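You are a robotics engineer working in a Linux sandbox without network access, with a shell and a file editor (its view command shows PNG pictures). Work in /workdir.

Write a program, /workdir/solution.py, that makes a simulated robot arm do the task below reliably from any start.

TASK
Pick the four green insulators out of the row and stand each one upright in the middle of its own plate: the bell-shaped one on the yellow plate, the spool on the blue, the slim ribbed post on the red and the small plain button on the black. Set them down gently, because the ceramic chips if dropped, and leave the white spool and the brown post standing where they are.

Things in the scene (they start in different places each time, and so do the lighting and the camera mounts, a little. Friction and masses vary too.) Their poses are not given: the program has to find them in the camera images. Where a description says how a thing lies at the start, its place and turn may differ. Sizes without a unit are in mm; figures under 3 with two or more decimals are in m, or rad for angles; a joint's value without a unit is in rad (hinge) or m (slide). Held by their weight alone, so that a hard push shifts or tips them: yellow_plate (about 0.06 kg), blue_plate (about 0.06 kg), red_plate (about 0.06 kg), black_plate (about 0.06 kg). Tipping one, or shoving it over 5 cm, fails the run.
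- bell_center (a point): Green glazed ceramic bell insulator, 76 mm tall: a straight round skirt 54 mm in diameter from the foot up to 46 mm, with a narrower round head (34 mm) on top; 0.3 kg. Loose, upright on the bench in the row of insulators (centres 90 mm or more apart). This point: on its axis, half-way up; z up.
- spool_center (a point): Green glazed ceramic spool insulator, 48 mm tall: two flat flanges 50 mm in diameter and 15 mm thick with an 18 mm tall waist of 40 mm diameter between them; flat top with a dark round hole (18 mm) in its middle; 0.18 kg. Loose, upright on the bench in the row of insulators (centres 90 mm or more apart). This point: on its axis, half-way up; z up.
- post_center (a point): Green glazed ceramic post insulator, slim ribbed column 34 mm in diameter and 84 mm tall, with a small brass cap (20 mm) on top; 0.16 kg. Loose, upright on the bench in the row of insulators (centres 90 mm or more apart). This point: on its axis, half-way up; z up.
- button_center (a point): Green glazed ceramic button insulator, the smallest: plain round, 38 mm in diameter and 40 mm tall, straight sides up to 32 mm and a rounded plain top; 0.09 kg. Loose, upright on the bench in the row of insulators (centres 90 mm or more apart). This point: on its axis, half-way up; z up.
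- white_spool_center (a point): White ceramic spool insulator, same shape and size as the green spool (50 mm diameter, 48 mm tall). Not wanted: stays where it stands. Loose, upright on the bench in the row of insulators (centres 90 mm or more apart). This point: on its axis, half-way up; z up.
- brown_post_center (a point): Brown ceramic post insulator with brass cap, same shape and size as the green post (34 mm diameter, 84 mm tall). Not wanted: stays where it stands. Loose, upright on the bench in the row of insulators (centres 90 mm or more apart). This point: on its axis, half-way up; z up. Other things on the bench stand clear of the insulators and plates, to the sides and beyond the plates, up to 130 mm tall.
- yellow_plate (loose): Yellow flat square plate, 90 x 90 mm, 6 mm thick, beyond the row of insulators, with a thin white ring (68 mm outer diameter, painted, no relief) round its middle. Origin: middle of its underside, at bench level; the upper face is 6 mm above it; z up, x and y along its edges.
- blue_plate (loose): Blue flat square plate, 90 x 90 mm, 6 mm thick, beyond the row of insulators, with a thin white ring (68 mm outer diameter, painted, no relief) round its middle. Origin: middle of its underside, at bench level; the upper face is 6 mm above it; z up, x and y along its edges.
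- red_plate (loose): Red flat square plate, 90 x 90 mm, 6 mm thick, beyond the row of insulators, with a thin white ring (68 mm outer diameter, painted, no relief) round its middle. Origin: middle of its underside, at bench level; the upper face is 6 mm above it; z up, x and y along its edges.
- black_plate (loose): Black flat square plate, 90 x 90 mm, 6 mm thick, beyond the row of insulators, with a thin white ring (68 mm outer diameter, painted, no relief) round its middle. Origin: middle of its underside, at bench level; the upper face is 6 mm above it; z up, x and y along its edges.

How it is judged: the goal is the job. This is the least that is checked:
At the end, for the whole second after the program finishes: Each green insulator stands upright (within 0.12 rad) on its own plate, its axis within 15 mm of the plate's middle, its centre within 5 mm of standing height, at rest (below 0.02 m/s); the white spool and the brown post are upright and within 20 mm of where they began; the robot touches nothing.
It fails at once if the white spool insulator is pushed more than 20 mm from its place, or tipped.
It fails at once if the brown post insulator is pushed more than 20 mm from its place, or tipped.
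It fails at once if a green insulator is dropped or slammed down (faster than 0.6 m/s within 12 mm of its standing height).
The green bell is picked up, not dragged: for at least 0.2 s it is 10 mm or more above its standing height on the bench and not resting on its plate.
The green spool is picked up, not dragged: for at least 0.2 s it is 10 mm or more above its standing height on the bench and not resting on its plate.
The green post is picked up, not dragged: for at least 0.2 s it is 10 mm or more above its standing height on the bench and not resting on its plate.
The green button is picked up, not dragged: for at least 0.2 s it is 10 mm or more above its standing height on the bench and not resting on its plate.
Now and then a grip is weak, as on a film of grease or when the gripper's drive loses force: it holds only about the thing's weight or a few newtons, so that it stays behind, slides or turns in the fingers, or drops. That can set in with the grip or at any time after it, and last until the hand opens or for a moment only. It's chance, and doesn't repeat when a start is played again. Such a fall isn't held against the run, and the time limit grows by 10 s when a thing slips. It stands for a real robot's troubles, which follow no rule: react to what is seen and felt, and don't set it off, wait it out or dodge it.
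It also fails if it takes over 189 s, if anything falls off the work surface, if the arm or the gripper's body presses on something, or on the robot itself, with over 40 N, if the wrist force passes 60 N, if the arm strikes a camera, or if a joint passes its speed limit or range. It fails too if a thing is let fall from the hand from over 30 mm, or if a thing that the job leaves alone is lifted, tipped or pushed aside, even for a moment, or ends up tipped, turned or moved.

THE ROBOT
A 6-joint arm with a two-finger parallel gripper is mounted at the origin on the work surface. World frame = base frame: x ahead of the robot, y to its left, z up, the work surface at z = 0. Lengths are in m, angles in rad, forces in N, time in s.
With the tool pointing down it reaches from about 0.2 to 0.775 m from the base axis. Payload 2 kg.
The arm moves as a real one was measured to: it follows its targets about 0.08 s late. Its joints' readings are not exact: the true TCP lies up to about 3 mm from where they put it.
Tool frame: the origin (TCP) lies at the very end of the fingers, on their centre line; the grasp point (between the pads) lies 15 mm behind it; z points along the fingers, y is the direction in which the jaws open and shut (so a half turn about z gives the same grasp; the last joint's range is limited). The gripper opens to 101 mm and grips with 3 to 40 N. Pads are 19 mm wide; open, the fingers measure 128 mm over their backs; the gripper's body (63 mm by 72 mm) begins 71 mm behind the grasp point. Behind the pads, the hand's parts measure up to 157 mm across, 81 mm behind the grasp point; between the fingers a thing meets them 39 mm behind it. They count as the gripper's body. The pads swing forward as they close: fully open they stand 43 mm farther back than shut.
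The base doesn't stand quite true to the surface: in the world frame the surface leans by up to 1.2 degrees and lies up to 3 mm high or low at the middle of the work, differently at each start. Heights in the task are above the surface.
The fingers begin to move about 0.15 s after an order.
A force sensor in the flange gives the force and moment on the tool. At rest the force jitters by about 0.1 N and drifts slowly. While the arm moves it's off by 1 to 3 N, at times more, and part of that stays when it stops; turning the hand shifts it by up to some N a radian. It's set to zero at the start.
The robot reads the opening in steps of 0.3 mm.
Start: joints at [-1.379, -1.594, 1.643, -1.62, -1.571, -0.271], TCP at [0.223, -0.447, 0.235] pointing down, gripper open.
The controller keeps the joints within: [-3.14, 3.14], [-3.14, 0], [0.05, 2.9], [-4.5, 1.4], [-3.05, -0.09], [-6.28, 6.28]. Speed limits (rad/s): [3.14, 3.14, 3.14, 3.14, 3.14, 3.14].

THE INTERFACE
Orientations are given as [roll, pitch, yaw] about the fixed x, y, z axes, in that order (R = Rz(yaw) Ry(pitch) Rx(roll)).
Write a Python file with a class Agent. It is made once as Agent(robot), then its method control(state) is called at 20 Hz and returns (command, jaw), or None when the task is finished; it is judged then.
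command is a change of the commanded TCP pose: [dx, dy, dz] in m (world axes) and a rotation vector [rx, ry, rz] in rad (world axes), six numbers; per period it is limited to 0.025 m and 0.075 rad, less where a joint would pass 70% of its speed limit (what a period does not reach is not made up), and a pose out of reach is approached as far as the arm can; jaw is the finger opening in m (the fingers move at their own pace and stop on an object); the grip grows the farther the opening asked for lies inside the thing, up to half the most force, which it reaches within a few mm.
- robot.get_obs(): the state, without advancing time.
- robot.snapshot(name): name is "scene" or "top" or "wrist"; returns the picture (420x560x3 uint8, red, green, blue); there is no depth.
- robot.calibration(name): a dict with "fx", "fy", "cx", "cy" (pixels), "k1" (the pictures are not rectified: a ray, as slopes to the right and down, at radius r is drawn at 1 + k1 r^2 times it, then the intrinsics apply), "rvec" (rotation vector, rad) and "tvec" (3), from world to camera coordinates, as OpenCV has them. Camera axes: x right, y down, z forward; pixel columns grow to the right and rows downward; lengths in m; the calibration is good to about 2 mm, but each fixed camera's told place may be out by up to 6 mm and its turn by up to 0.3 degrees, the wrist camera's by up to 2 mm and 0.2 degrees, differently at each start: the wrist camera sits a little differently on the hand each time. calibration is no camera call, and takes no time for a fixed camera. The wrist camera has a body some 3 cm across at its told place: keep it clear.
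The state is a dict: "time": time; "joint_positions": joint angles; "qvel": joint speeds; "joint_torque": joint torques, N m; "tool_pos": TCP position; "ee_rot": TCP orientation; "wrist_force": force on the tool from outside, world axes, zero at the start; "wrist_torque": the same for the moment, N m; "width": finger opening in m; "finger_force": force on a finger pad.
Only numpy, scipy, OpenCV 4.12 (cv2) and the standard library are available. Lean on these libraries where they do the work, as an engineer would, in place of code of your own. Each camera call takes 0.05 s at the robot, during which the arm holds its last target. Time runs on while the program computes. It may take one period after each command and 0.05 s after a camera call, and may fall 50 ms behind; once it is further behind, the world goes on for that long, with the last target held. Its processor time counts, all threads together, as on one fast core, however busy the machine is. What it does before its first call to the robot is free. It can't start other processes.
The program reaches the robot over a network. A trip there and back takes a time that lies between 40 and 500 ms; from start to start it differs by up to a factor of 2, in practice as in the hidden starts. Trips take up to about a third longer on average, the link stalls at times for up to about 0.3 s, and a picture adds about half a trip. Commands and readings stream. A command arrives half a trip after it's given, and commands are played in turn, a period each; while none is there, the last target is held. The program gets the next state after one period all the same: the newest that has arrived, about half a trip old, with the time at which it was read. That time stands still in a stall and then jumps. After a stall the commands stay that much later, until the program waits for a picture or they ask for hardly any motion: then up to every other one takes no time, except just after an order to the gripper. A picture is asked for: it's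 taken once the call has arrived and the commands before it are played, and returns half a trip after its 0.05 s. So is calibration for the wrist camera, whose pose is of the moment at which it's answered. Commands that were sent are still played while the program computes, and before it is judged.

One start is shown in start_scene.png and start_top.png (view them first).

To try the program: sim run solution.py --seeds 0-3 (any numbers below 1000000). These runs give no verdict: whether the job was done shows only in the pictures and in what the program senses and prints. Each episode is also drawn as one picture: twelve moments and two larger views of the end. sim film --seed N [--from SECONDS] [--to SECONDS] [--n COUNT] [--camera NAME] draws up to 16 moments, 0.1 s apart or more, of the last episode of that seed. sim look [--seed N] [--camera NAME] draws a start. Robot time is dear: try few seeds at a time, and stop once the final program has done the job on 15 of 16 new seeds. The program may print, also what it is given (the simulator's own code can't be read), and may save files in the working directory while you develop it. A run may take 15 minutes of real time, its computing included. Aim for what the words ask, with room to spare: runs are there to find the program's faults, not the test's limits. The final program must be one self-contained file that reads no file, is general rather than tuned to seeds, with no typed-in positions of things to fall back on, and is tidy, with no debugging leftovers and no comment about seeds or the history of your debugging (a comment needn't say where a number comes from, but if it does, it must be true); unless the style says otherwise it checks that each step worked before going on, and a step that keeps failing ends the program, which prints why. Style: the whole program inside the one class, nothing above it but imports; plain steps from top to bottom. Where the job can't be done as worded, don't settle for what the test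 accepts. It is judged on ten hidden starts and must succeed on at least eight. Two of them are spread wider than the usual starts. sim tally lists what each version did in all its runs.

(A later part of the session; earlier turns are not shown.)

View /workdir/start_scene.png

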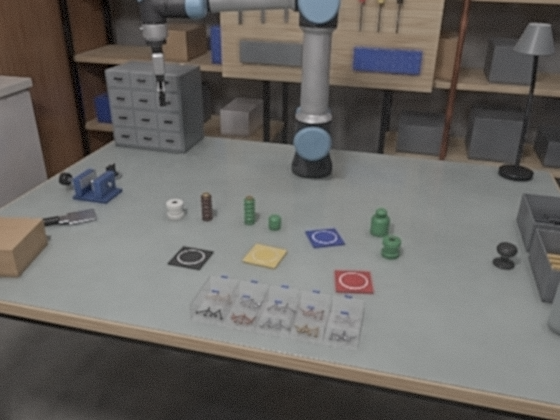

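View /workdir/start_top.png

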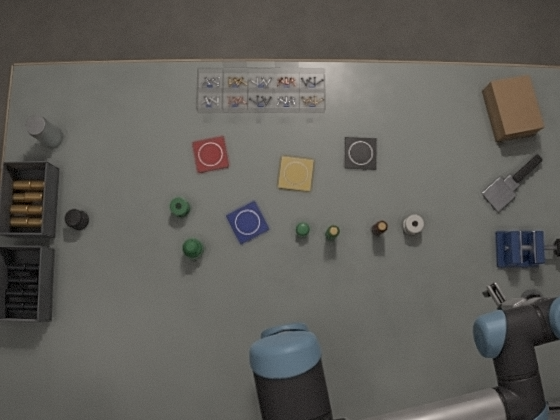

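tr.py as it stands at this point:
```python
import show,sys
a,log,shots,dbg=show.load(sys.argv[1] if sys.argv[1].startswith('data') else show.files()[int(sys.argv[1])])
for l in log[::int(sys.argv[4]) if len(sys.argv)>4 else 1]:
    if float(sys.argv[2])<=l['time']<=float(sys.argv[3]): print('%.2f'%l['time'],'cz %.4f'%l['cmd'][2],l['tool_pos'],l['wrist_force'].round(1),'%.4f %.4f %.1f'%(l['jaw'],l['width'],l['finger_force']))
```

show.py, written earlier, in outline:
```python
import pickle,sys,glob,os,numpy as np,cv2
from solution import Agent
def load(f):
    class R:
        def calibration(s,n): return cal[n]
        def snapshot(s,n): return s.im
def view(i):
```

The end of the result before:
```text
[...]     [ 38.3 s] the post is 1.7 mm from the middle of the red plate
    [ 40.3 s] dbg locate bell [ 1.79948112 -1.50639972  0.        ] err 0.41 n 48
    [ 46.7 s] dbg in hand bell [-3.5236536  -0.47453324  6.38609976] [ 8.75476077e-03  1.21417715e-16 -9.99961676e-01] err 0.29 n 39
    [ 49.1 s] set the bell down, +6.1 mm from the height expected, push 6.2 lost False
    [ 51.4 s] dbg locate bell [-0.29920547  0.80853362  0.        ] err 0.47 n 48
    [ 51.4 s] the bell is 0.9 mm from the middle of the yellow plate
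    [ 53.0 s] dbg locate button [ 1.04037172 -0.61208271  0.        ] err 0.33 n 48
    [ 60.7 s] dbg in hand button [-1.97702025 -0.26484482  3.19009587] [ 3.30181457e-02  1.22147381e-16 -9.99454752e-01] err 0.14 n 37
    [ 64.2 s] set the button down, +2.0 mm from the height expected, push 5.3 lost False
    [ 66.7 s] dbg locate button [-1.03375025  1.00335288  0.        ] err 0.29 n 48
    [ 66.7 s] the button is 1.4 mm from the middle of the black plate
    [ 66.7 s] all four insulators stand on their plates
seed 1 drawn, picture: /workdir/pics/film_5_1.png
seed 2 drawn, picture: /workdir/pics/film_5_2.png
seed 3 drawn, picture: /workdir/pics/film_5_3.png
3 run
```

```bash
cd /workdir; python3 show.py data/run_215938322.pkl; sim tally; python3 tr.py data/run_215937996.pkl 41.5 50 3; cat > c.py <<'E'
import show,numpy as np,cv2
rows=[]
for f in show.files()[-3:]:
    a,log,shots,dbg=show.load(f); print(f,dbg['p'],np.abs(dbg['fit']).max(),len(dbg['fit']))
    r1=[];r2=[]
    for i in range(5,17):
        v=show.view(i); im=np.uint8(np.clip(v.image[...,::-1]*1.3,0,255)).copy(); m=a.green_mask(v.image)
        im=cv2.resize(im[135:285,215:345],None,fx=2.5,fy=2.5); m=cv2.resize(m[135:285,215:345],None,fx=2.5,fy=2.5,interpolation=0)
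        cv2.drawContours(im,cv2.findContours(m,cv2.RETR_LIST,1)[0],-1,(255,0,255)); r1.append(im)
    rows+= [np.hstack(r1[:6]),np.hstack(r1[6:])]
cv2.imwrite('m2.png',np.vstack(rows[:4]))
E
python3 c.py
```

View /workdir/m.png

View /workdir/m2.png

```text
version 1, probe.py: 1 runs, on seeds 1; peak wrist force 0 N, highest fall 0 mm, largest shift of a thing to be left alone 0 mm
version 2, dev.py: 1 runs, on seeds 1; peak wrist force 20 N, highest fall 0 mm, largest shift of a thing to be left alone 0 mm
version 3, dev.py: 3 runs, on seeds 1-3; peak wrist force 26 N, highest fall 0 mm, largest shift of a thing to be left alone 0 mm
The program as it stands hasn't run.
41.60 cz 0.0695 [ 0.454  -0.2216  0.0813] [-0.4  0.7 -0.4] 0.0600 0.0599 0.0
41.77 cz 0.0626 [ 0.4542 -0.2217  0.0797] [-0.8 -0.1  0.3] 0.0600 0.0599 0.0
41.92 cz 0.0558 [ 0.4543 -0.2217  0.0745] [-0.9  0.   0.6] 0.0600 0.0599 0.0
42.06 cz 0.0515 [ 0.4544 -0.2217  0.068 ] [-1.3 -0.2  0.2] 0.0600 0.0599 0.0
42.22 cz 0.0511 [ 0.4546 -0.2217  0.0607] [-1.   0.1 -0.8] 0.0600 0.0599 0.0
42.36 cz 0.0511 [ 0.4547 -0.2216  0.0546] [-1.2  0.4 -0.1] 0.0600 0.0599 0.0
42.52 cz 0.0511 [ 0.4547 -0.2216  0.0513] [-1.1 -0.  -0.2] 0.0290 0.0599 0.0
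42.67 cz 0.0511 [ 0.4548 -0.2216  0.051 ] [-0.9  0.5  0.2] 0.0290 0.0599 0.0
42.81 cz 0.0511 [ 0.4548 -0.2216  0.0511] [-0.9  0.5 -0.2] 0.0290 0.0599 0.0
42.97 cz 0.0511 [ 0.4548 -0.2216  0.0511] [-1.   0.4  0.1] 0.0290 0.0588 0.0
43.10 cz 0.0511 [ 0.4548 -0.2216  0.0511] [-0.8  0.5 -0.5] 0.0290 0.0423 0.0
43.26 cz 0.0511 [ 0.455  -0.2218  0.0514] [-1.9  1.3  5. ] 0.0290 0.0324 17.2
43.38 cz 0.0512 [ 0.455  -0.2218  0.0514] [-1.9  1.   5.1] 0.0290 0.0324 17.2
43.57 cz 0.0555 [ 0.455  -0.2218  0.0514] [-1.8  1.   5.1] 0.0290 0.0324 17.2
43.72 cz 0.0659 [ 0.455  -0.2218  0.0514] [-2.  1.  5.] 0.0290 0.0324 17.2
43.86 cz 0.0749 [ 0.4547 -0.2215  0.0517] [-1.3  0.5 -4.3] 0.0290 0.0321 18.9
44.01 cz 0.0771 [ 0.4543 -0.2214  0.0573] [-1.   0.3 -4.6] 0.0290 0.0321 18.9
44.17 cz 0.0771 [ 0.4542 -0.2215  0.0685] [-0.7  0.3 -4.5] 0.0290 0.0321 18.9
44.31 cz 0.0774 [ 0.4542 -0.2216  0.0755] [-0.6  0.2 -3.9] 0.0290 0.0321 18.9
44.47 cz 0.0777 [ 0.4544 -0.2213  0.0768] [-1.5 -0.1 -4.2] 0.0290 0.0321 18.9
44.60 cz 0.0780 [ 0.4583 -0.2173  0.0769] [-1.7 -0.9 -3.8] 0.0290 0.0321 18.9
44.77 cz 0.0783 [ 0.4714 -0.2042  0.0772] [-1.2 -0.7 -3.5] 0.0290 0.0321 18.9
44.91 cz 0.0785 [ 0.4841 -0.1911  0.0775] [-1.2  0.1 -3.4] 0.0290 0.0321 18.9
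45.07 cz 0.0787 [ 0.4973 -0.1756  0.0778] [-0.8 -0.8 -3.9] 0.0290 0.0321 18.9
45.22 cz 0.0788 [ 0.5076 -0.1593  0.0781] [-0.7 -0.8 -4.1] 0.0290 0.0321 18.9
45.36 cz 0.0789 [ 0.5151 -0.1428  0.0782] [-0.   0.2 -3.7] 0.0290 0.0321 18.9
45.51 cz 0.0790 [ 0.5201 -0.1242  0.0784] [-1.3  0.7 -3.7] 0.0290 0.0321 18.9
45.64 cz 0.0790 [ 0.5217 -0.1072  0.0785] [-1.5 -0.4 -3.5] 0.0290 0.0321 18.9
45.82 cz 0.0790 [ 0.5222 -0.0847  0.0786] [-1.  -0.1 -3.1] 0.0290 0.0321 18.9
45.96 cz 0.0790 [ 0.5232 -0.0676  0.0787] [-1.2  0.5 -3.9] 0.0290 0.0321 18.9
46.11 cz 0.0790 [ 0.5241 -0.0587  0.0787] [-1.4  0.5 -4.4] 0.0290 0.0321 18.9
46.73 cz 0.0790 [ 0.5241 -0.0579  0.0787] [-1.  -0.2 -4. ] 0.0290 0.0318 21.8
46.85 cz 0.0790 [ 0.5242 -0.0579  0.0787] [-0.8 -0.4 -4.1] 0.0290 0.0318 21.8
47.02 cz 0.0785 [ 0.5242 -0.0579  0.0787] [-0.9 -0.4 -4.1] 0.0290 0.0318 21.8
47.17 cz 0.0774 [ 0.5242 -0.058   0.0787] [-0.8 -0.1 -4.1] 0.0290 0.0318 21.8
47.33 cz 0.0763 [ 0.5242 -0.058   0.0786] [-1.  -0.4 -4.1] 0.0290 0.0318 21.8
47.48 cz 0.0751 [ 0.5242 -0.0579  0.0778] [-1.   0.  -3.7] 0.0290 0.0318 21.8
47.62 cz 0.0739 [ 0.5242 -0.0579  0.0767] [-1.2 -0.4 -4.1] 0.0290 0.0318 21.8
47.77 cz 0.0727 [ 0.5242 -0.0579  0.0755] [-0.9 -0.2 -3.8] 0.0290 0.0318 21.8
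47.92 cz 0.0715 [ 0.5242 -0.0579  0.0744] [-0.6  0.4 -3.6] 0.0290 0.0318 21.8
48.07 cz 0.0703 [ 0.5243 -0.0579  0.0732] [-1.   0.1 -3.8] 0.0290 0.0318 21.8
48.23 cz 0.0691 [ 0.5243 -0.0579  0.072 ] [-0.8  0.3 -3.7] 0.0290 0.0318 21.8
48.37 cz 0.0680 [ 0.5243 -0.0579  0.0709] [-0.5  0.6 -3.6] 0.0290 0.0318 21.8
48.51 cz 0.0668 [ 0.5243 -0.0579  0.0698] [-1.   0.7 -3.6] 0.0290 0.0318 21.8
48.67 cz 0.0656 [ 0.5244 -0.0579  0.0685] [-1.1  0.4 -3.6] 0.0290 0.0318 21.8
48.82 cz 0.0644 [ 0.5244 -0.0579  0.0674] [-0.9  0.6 -3.4] 0.0290 0.0318 21.8
48.97 cz 0.0632 [ 0.5244 -0.0579  0.0662] [-1.1  0.4 -3.4] 0.0290 0.0318 21.8
49.11 cz 0.0653 [ 0.5245 -0.0579  0.0652] [-1.7  1.   2.1] 0.0600 0.0318 22.4
49.27 cz 0.0653 [ 0.5251 -0.0581  0.0649] [-6.   1.7 18.3] 0.0600 0.0318 23.6
49.41 cz 0.0653 [ 0.5256 -0.0583  0.0648] [-5.5  1.9 20.8] 0.0600 0.0318 23.7
49.58 cz 0.0653 [ 0.5246 -0.058   0.0652] [-0.7 -0.  -2.7] 0.0600 0.0332 2.2
49.73 cz 0.0653 [ 0.5247 -0.058   0.0653] [-0.8  0.2 -0. ] 0.0600 0.0517 0.0
49.86 cz 0.0704 [ 0.5247 -0.058   0.0654] [-0.8 -0.1 -0.1] 0.0600 0.0599 0.0
data/run_215937996.pkl [0.0004 0.0209 0.0031 0.0006 0.0059] 1.182318830126039 26
data/run_215938322.pkl [ 0.0017 -0.0143 -0.0043  0.0021 -0.0064] 0.7164277523670215 23
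data/run_215937862.pkl [ 0.0003  0.011   0.0106 -0.0049 -0.0028] 1.9257950489807578 22
```

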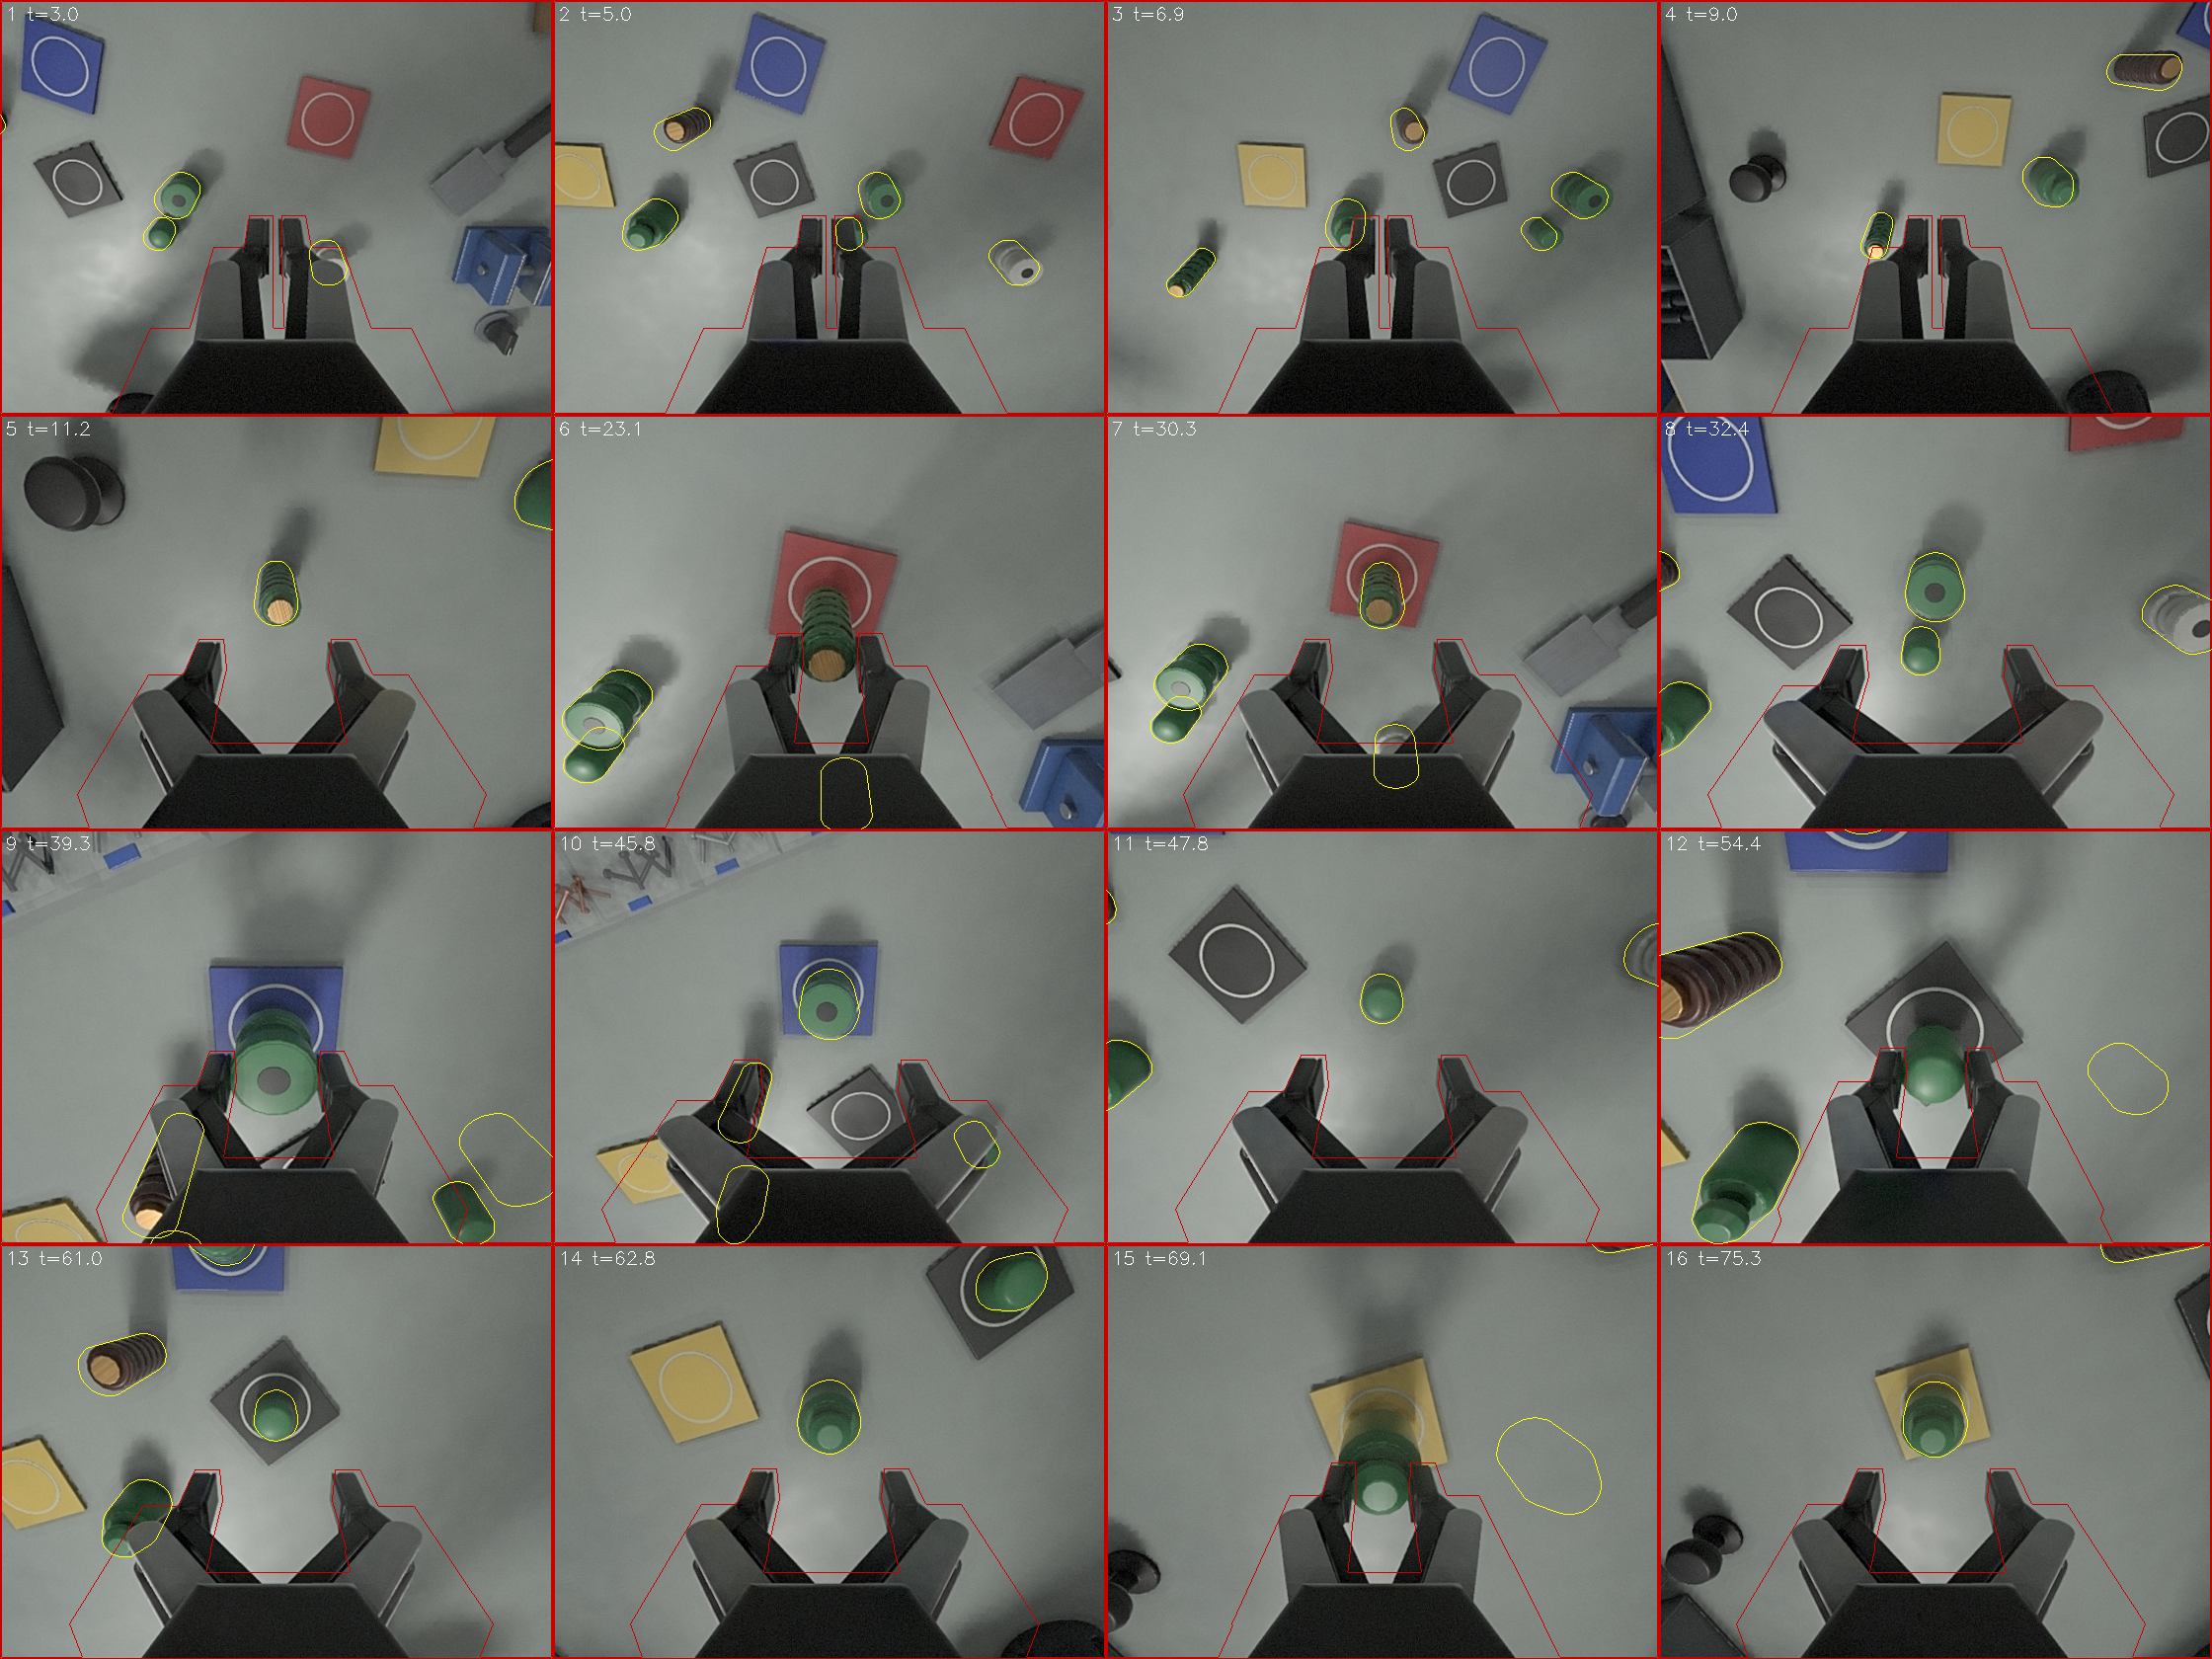

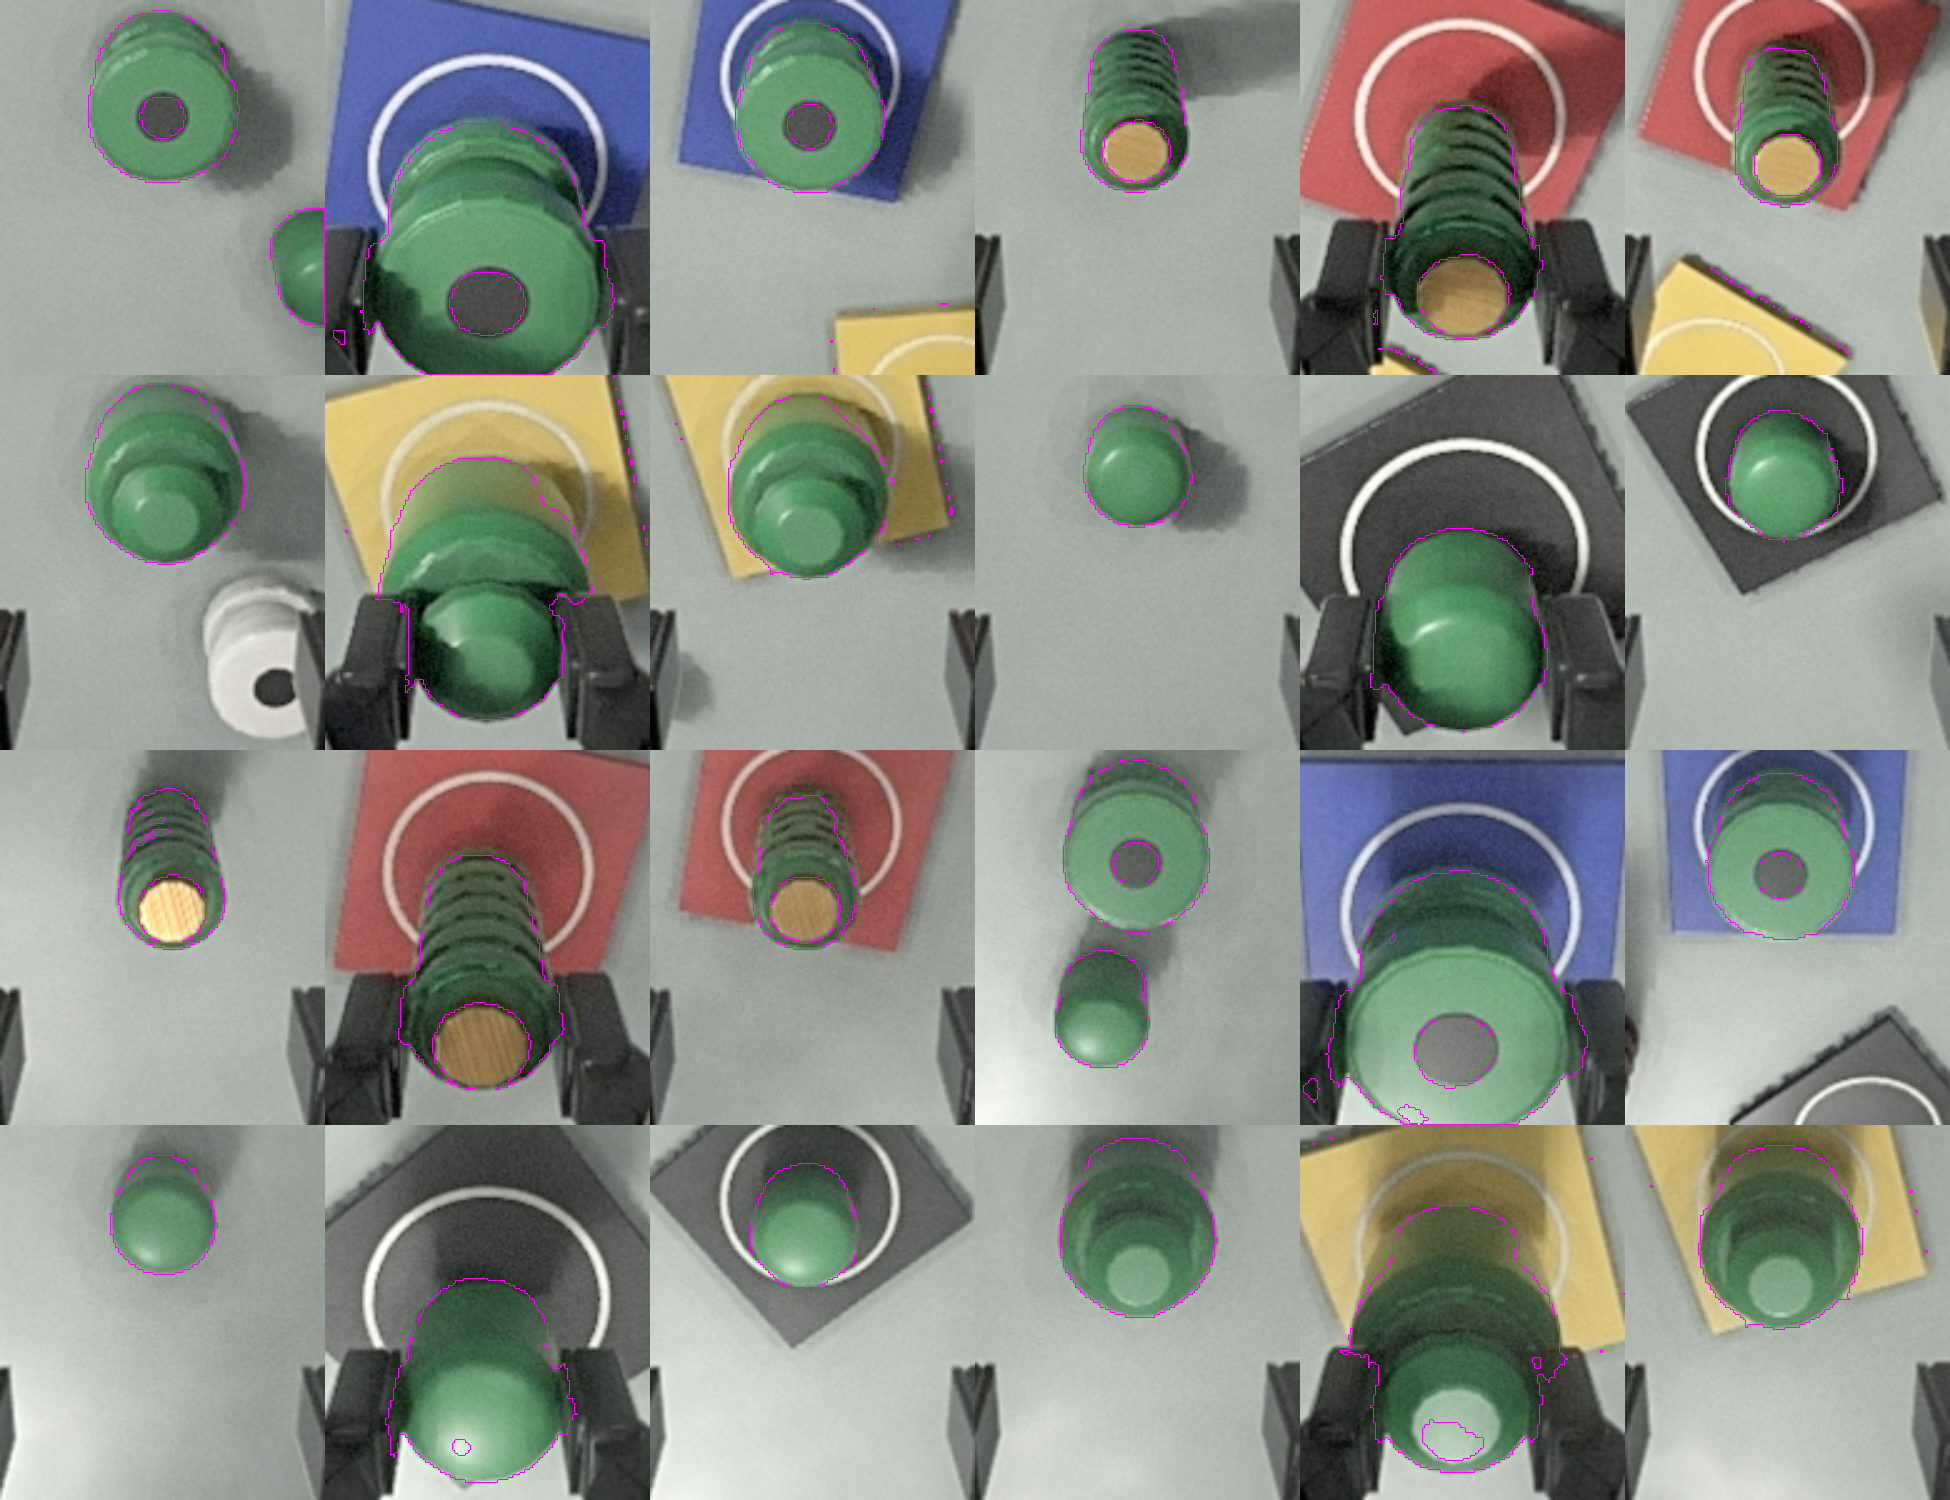

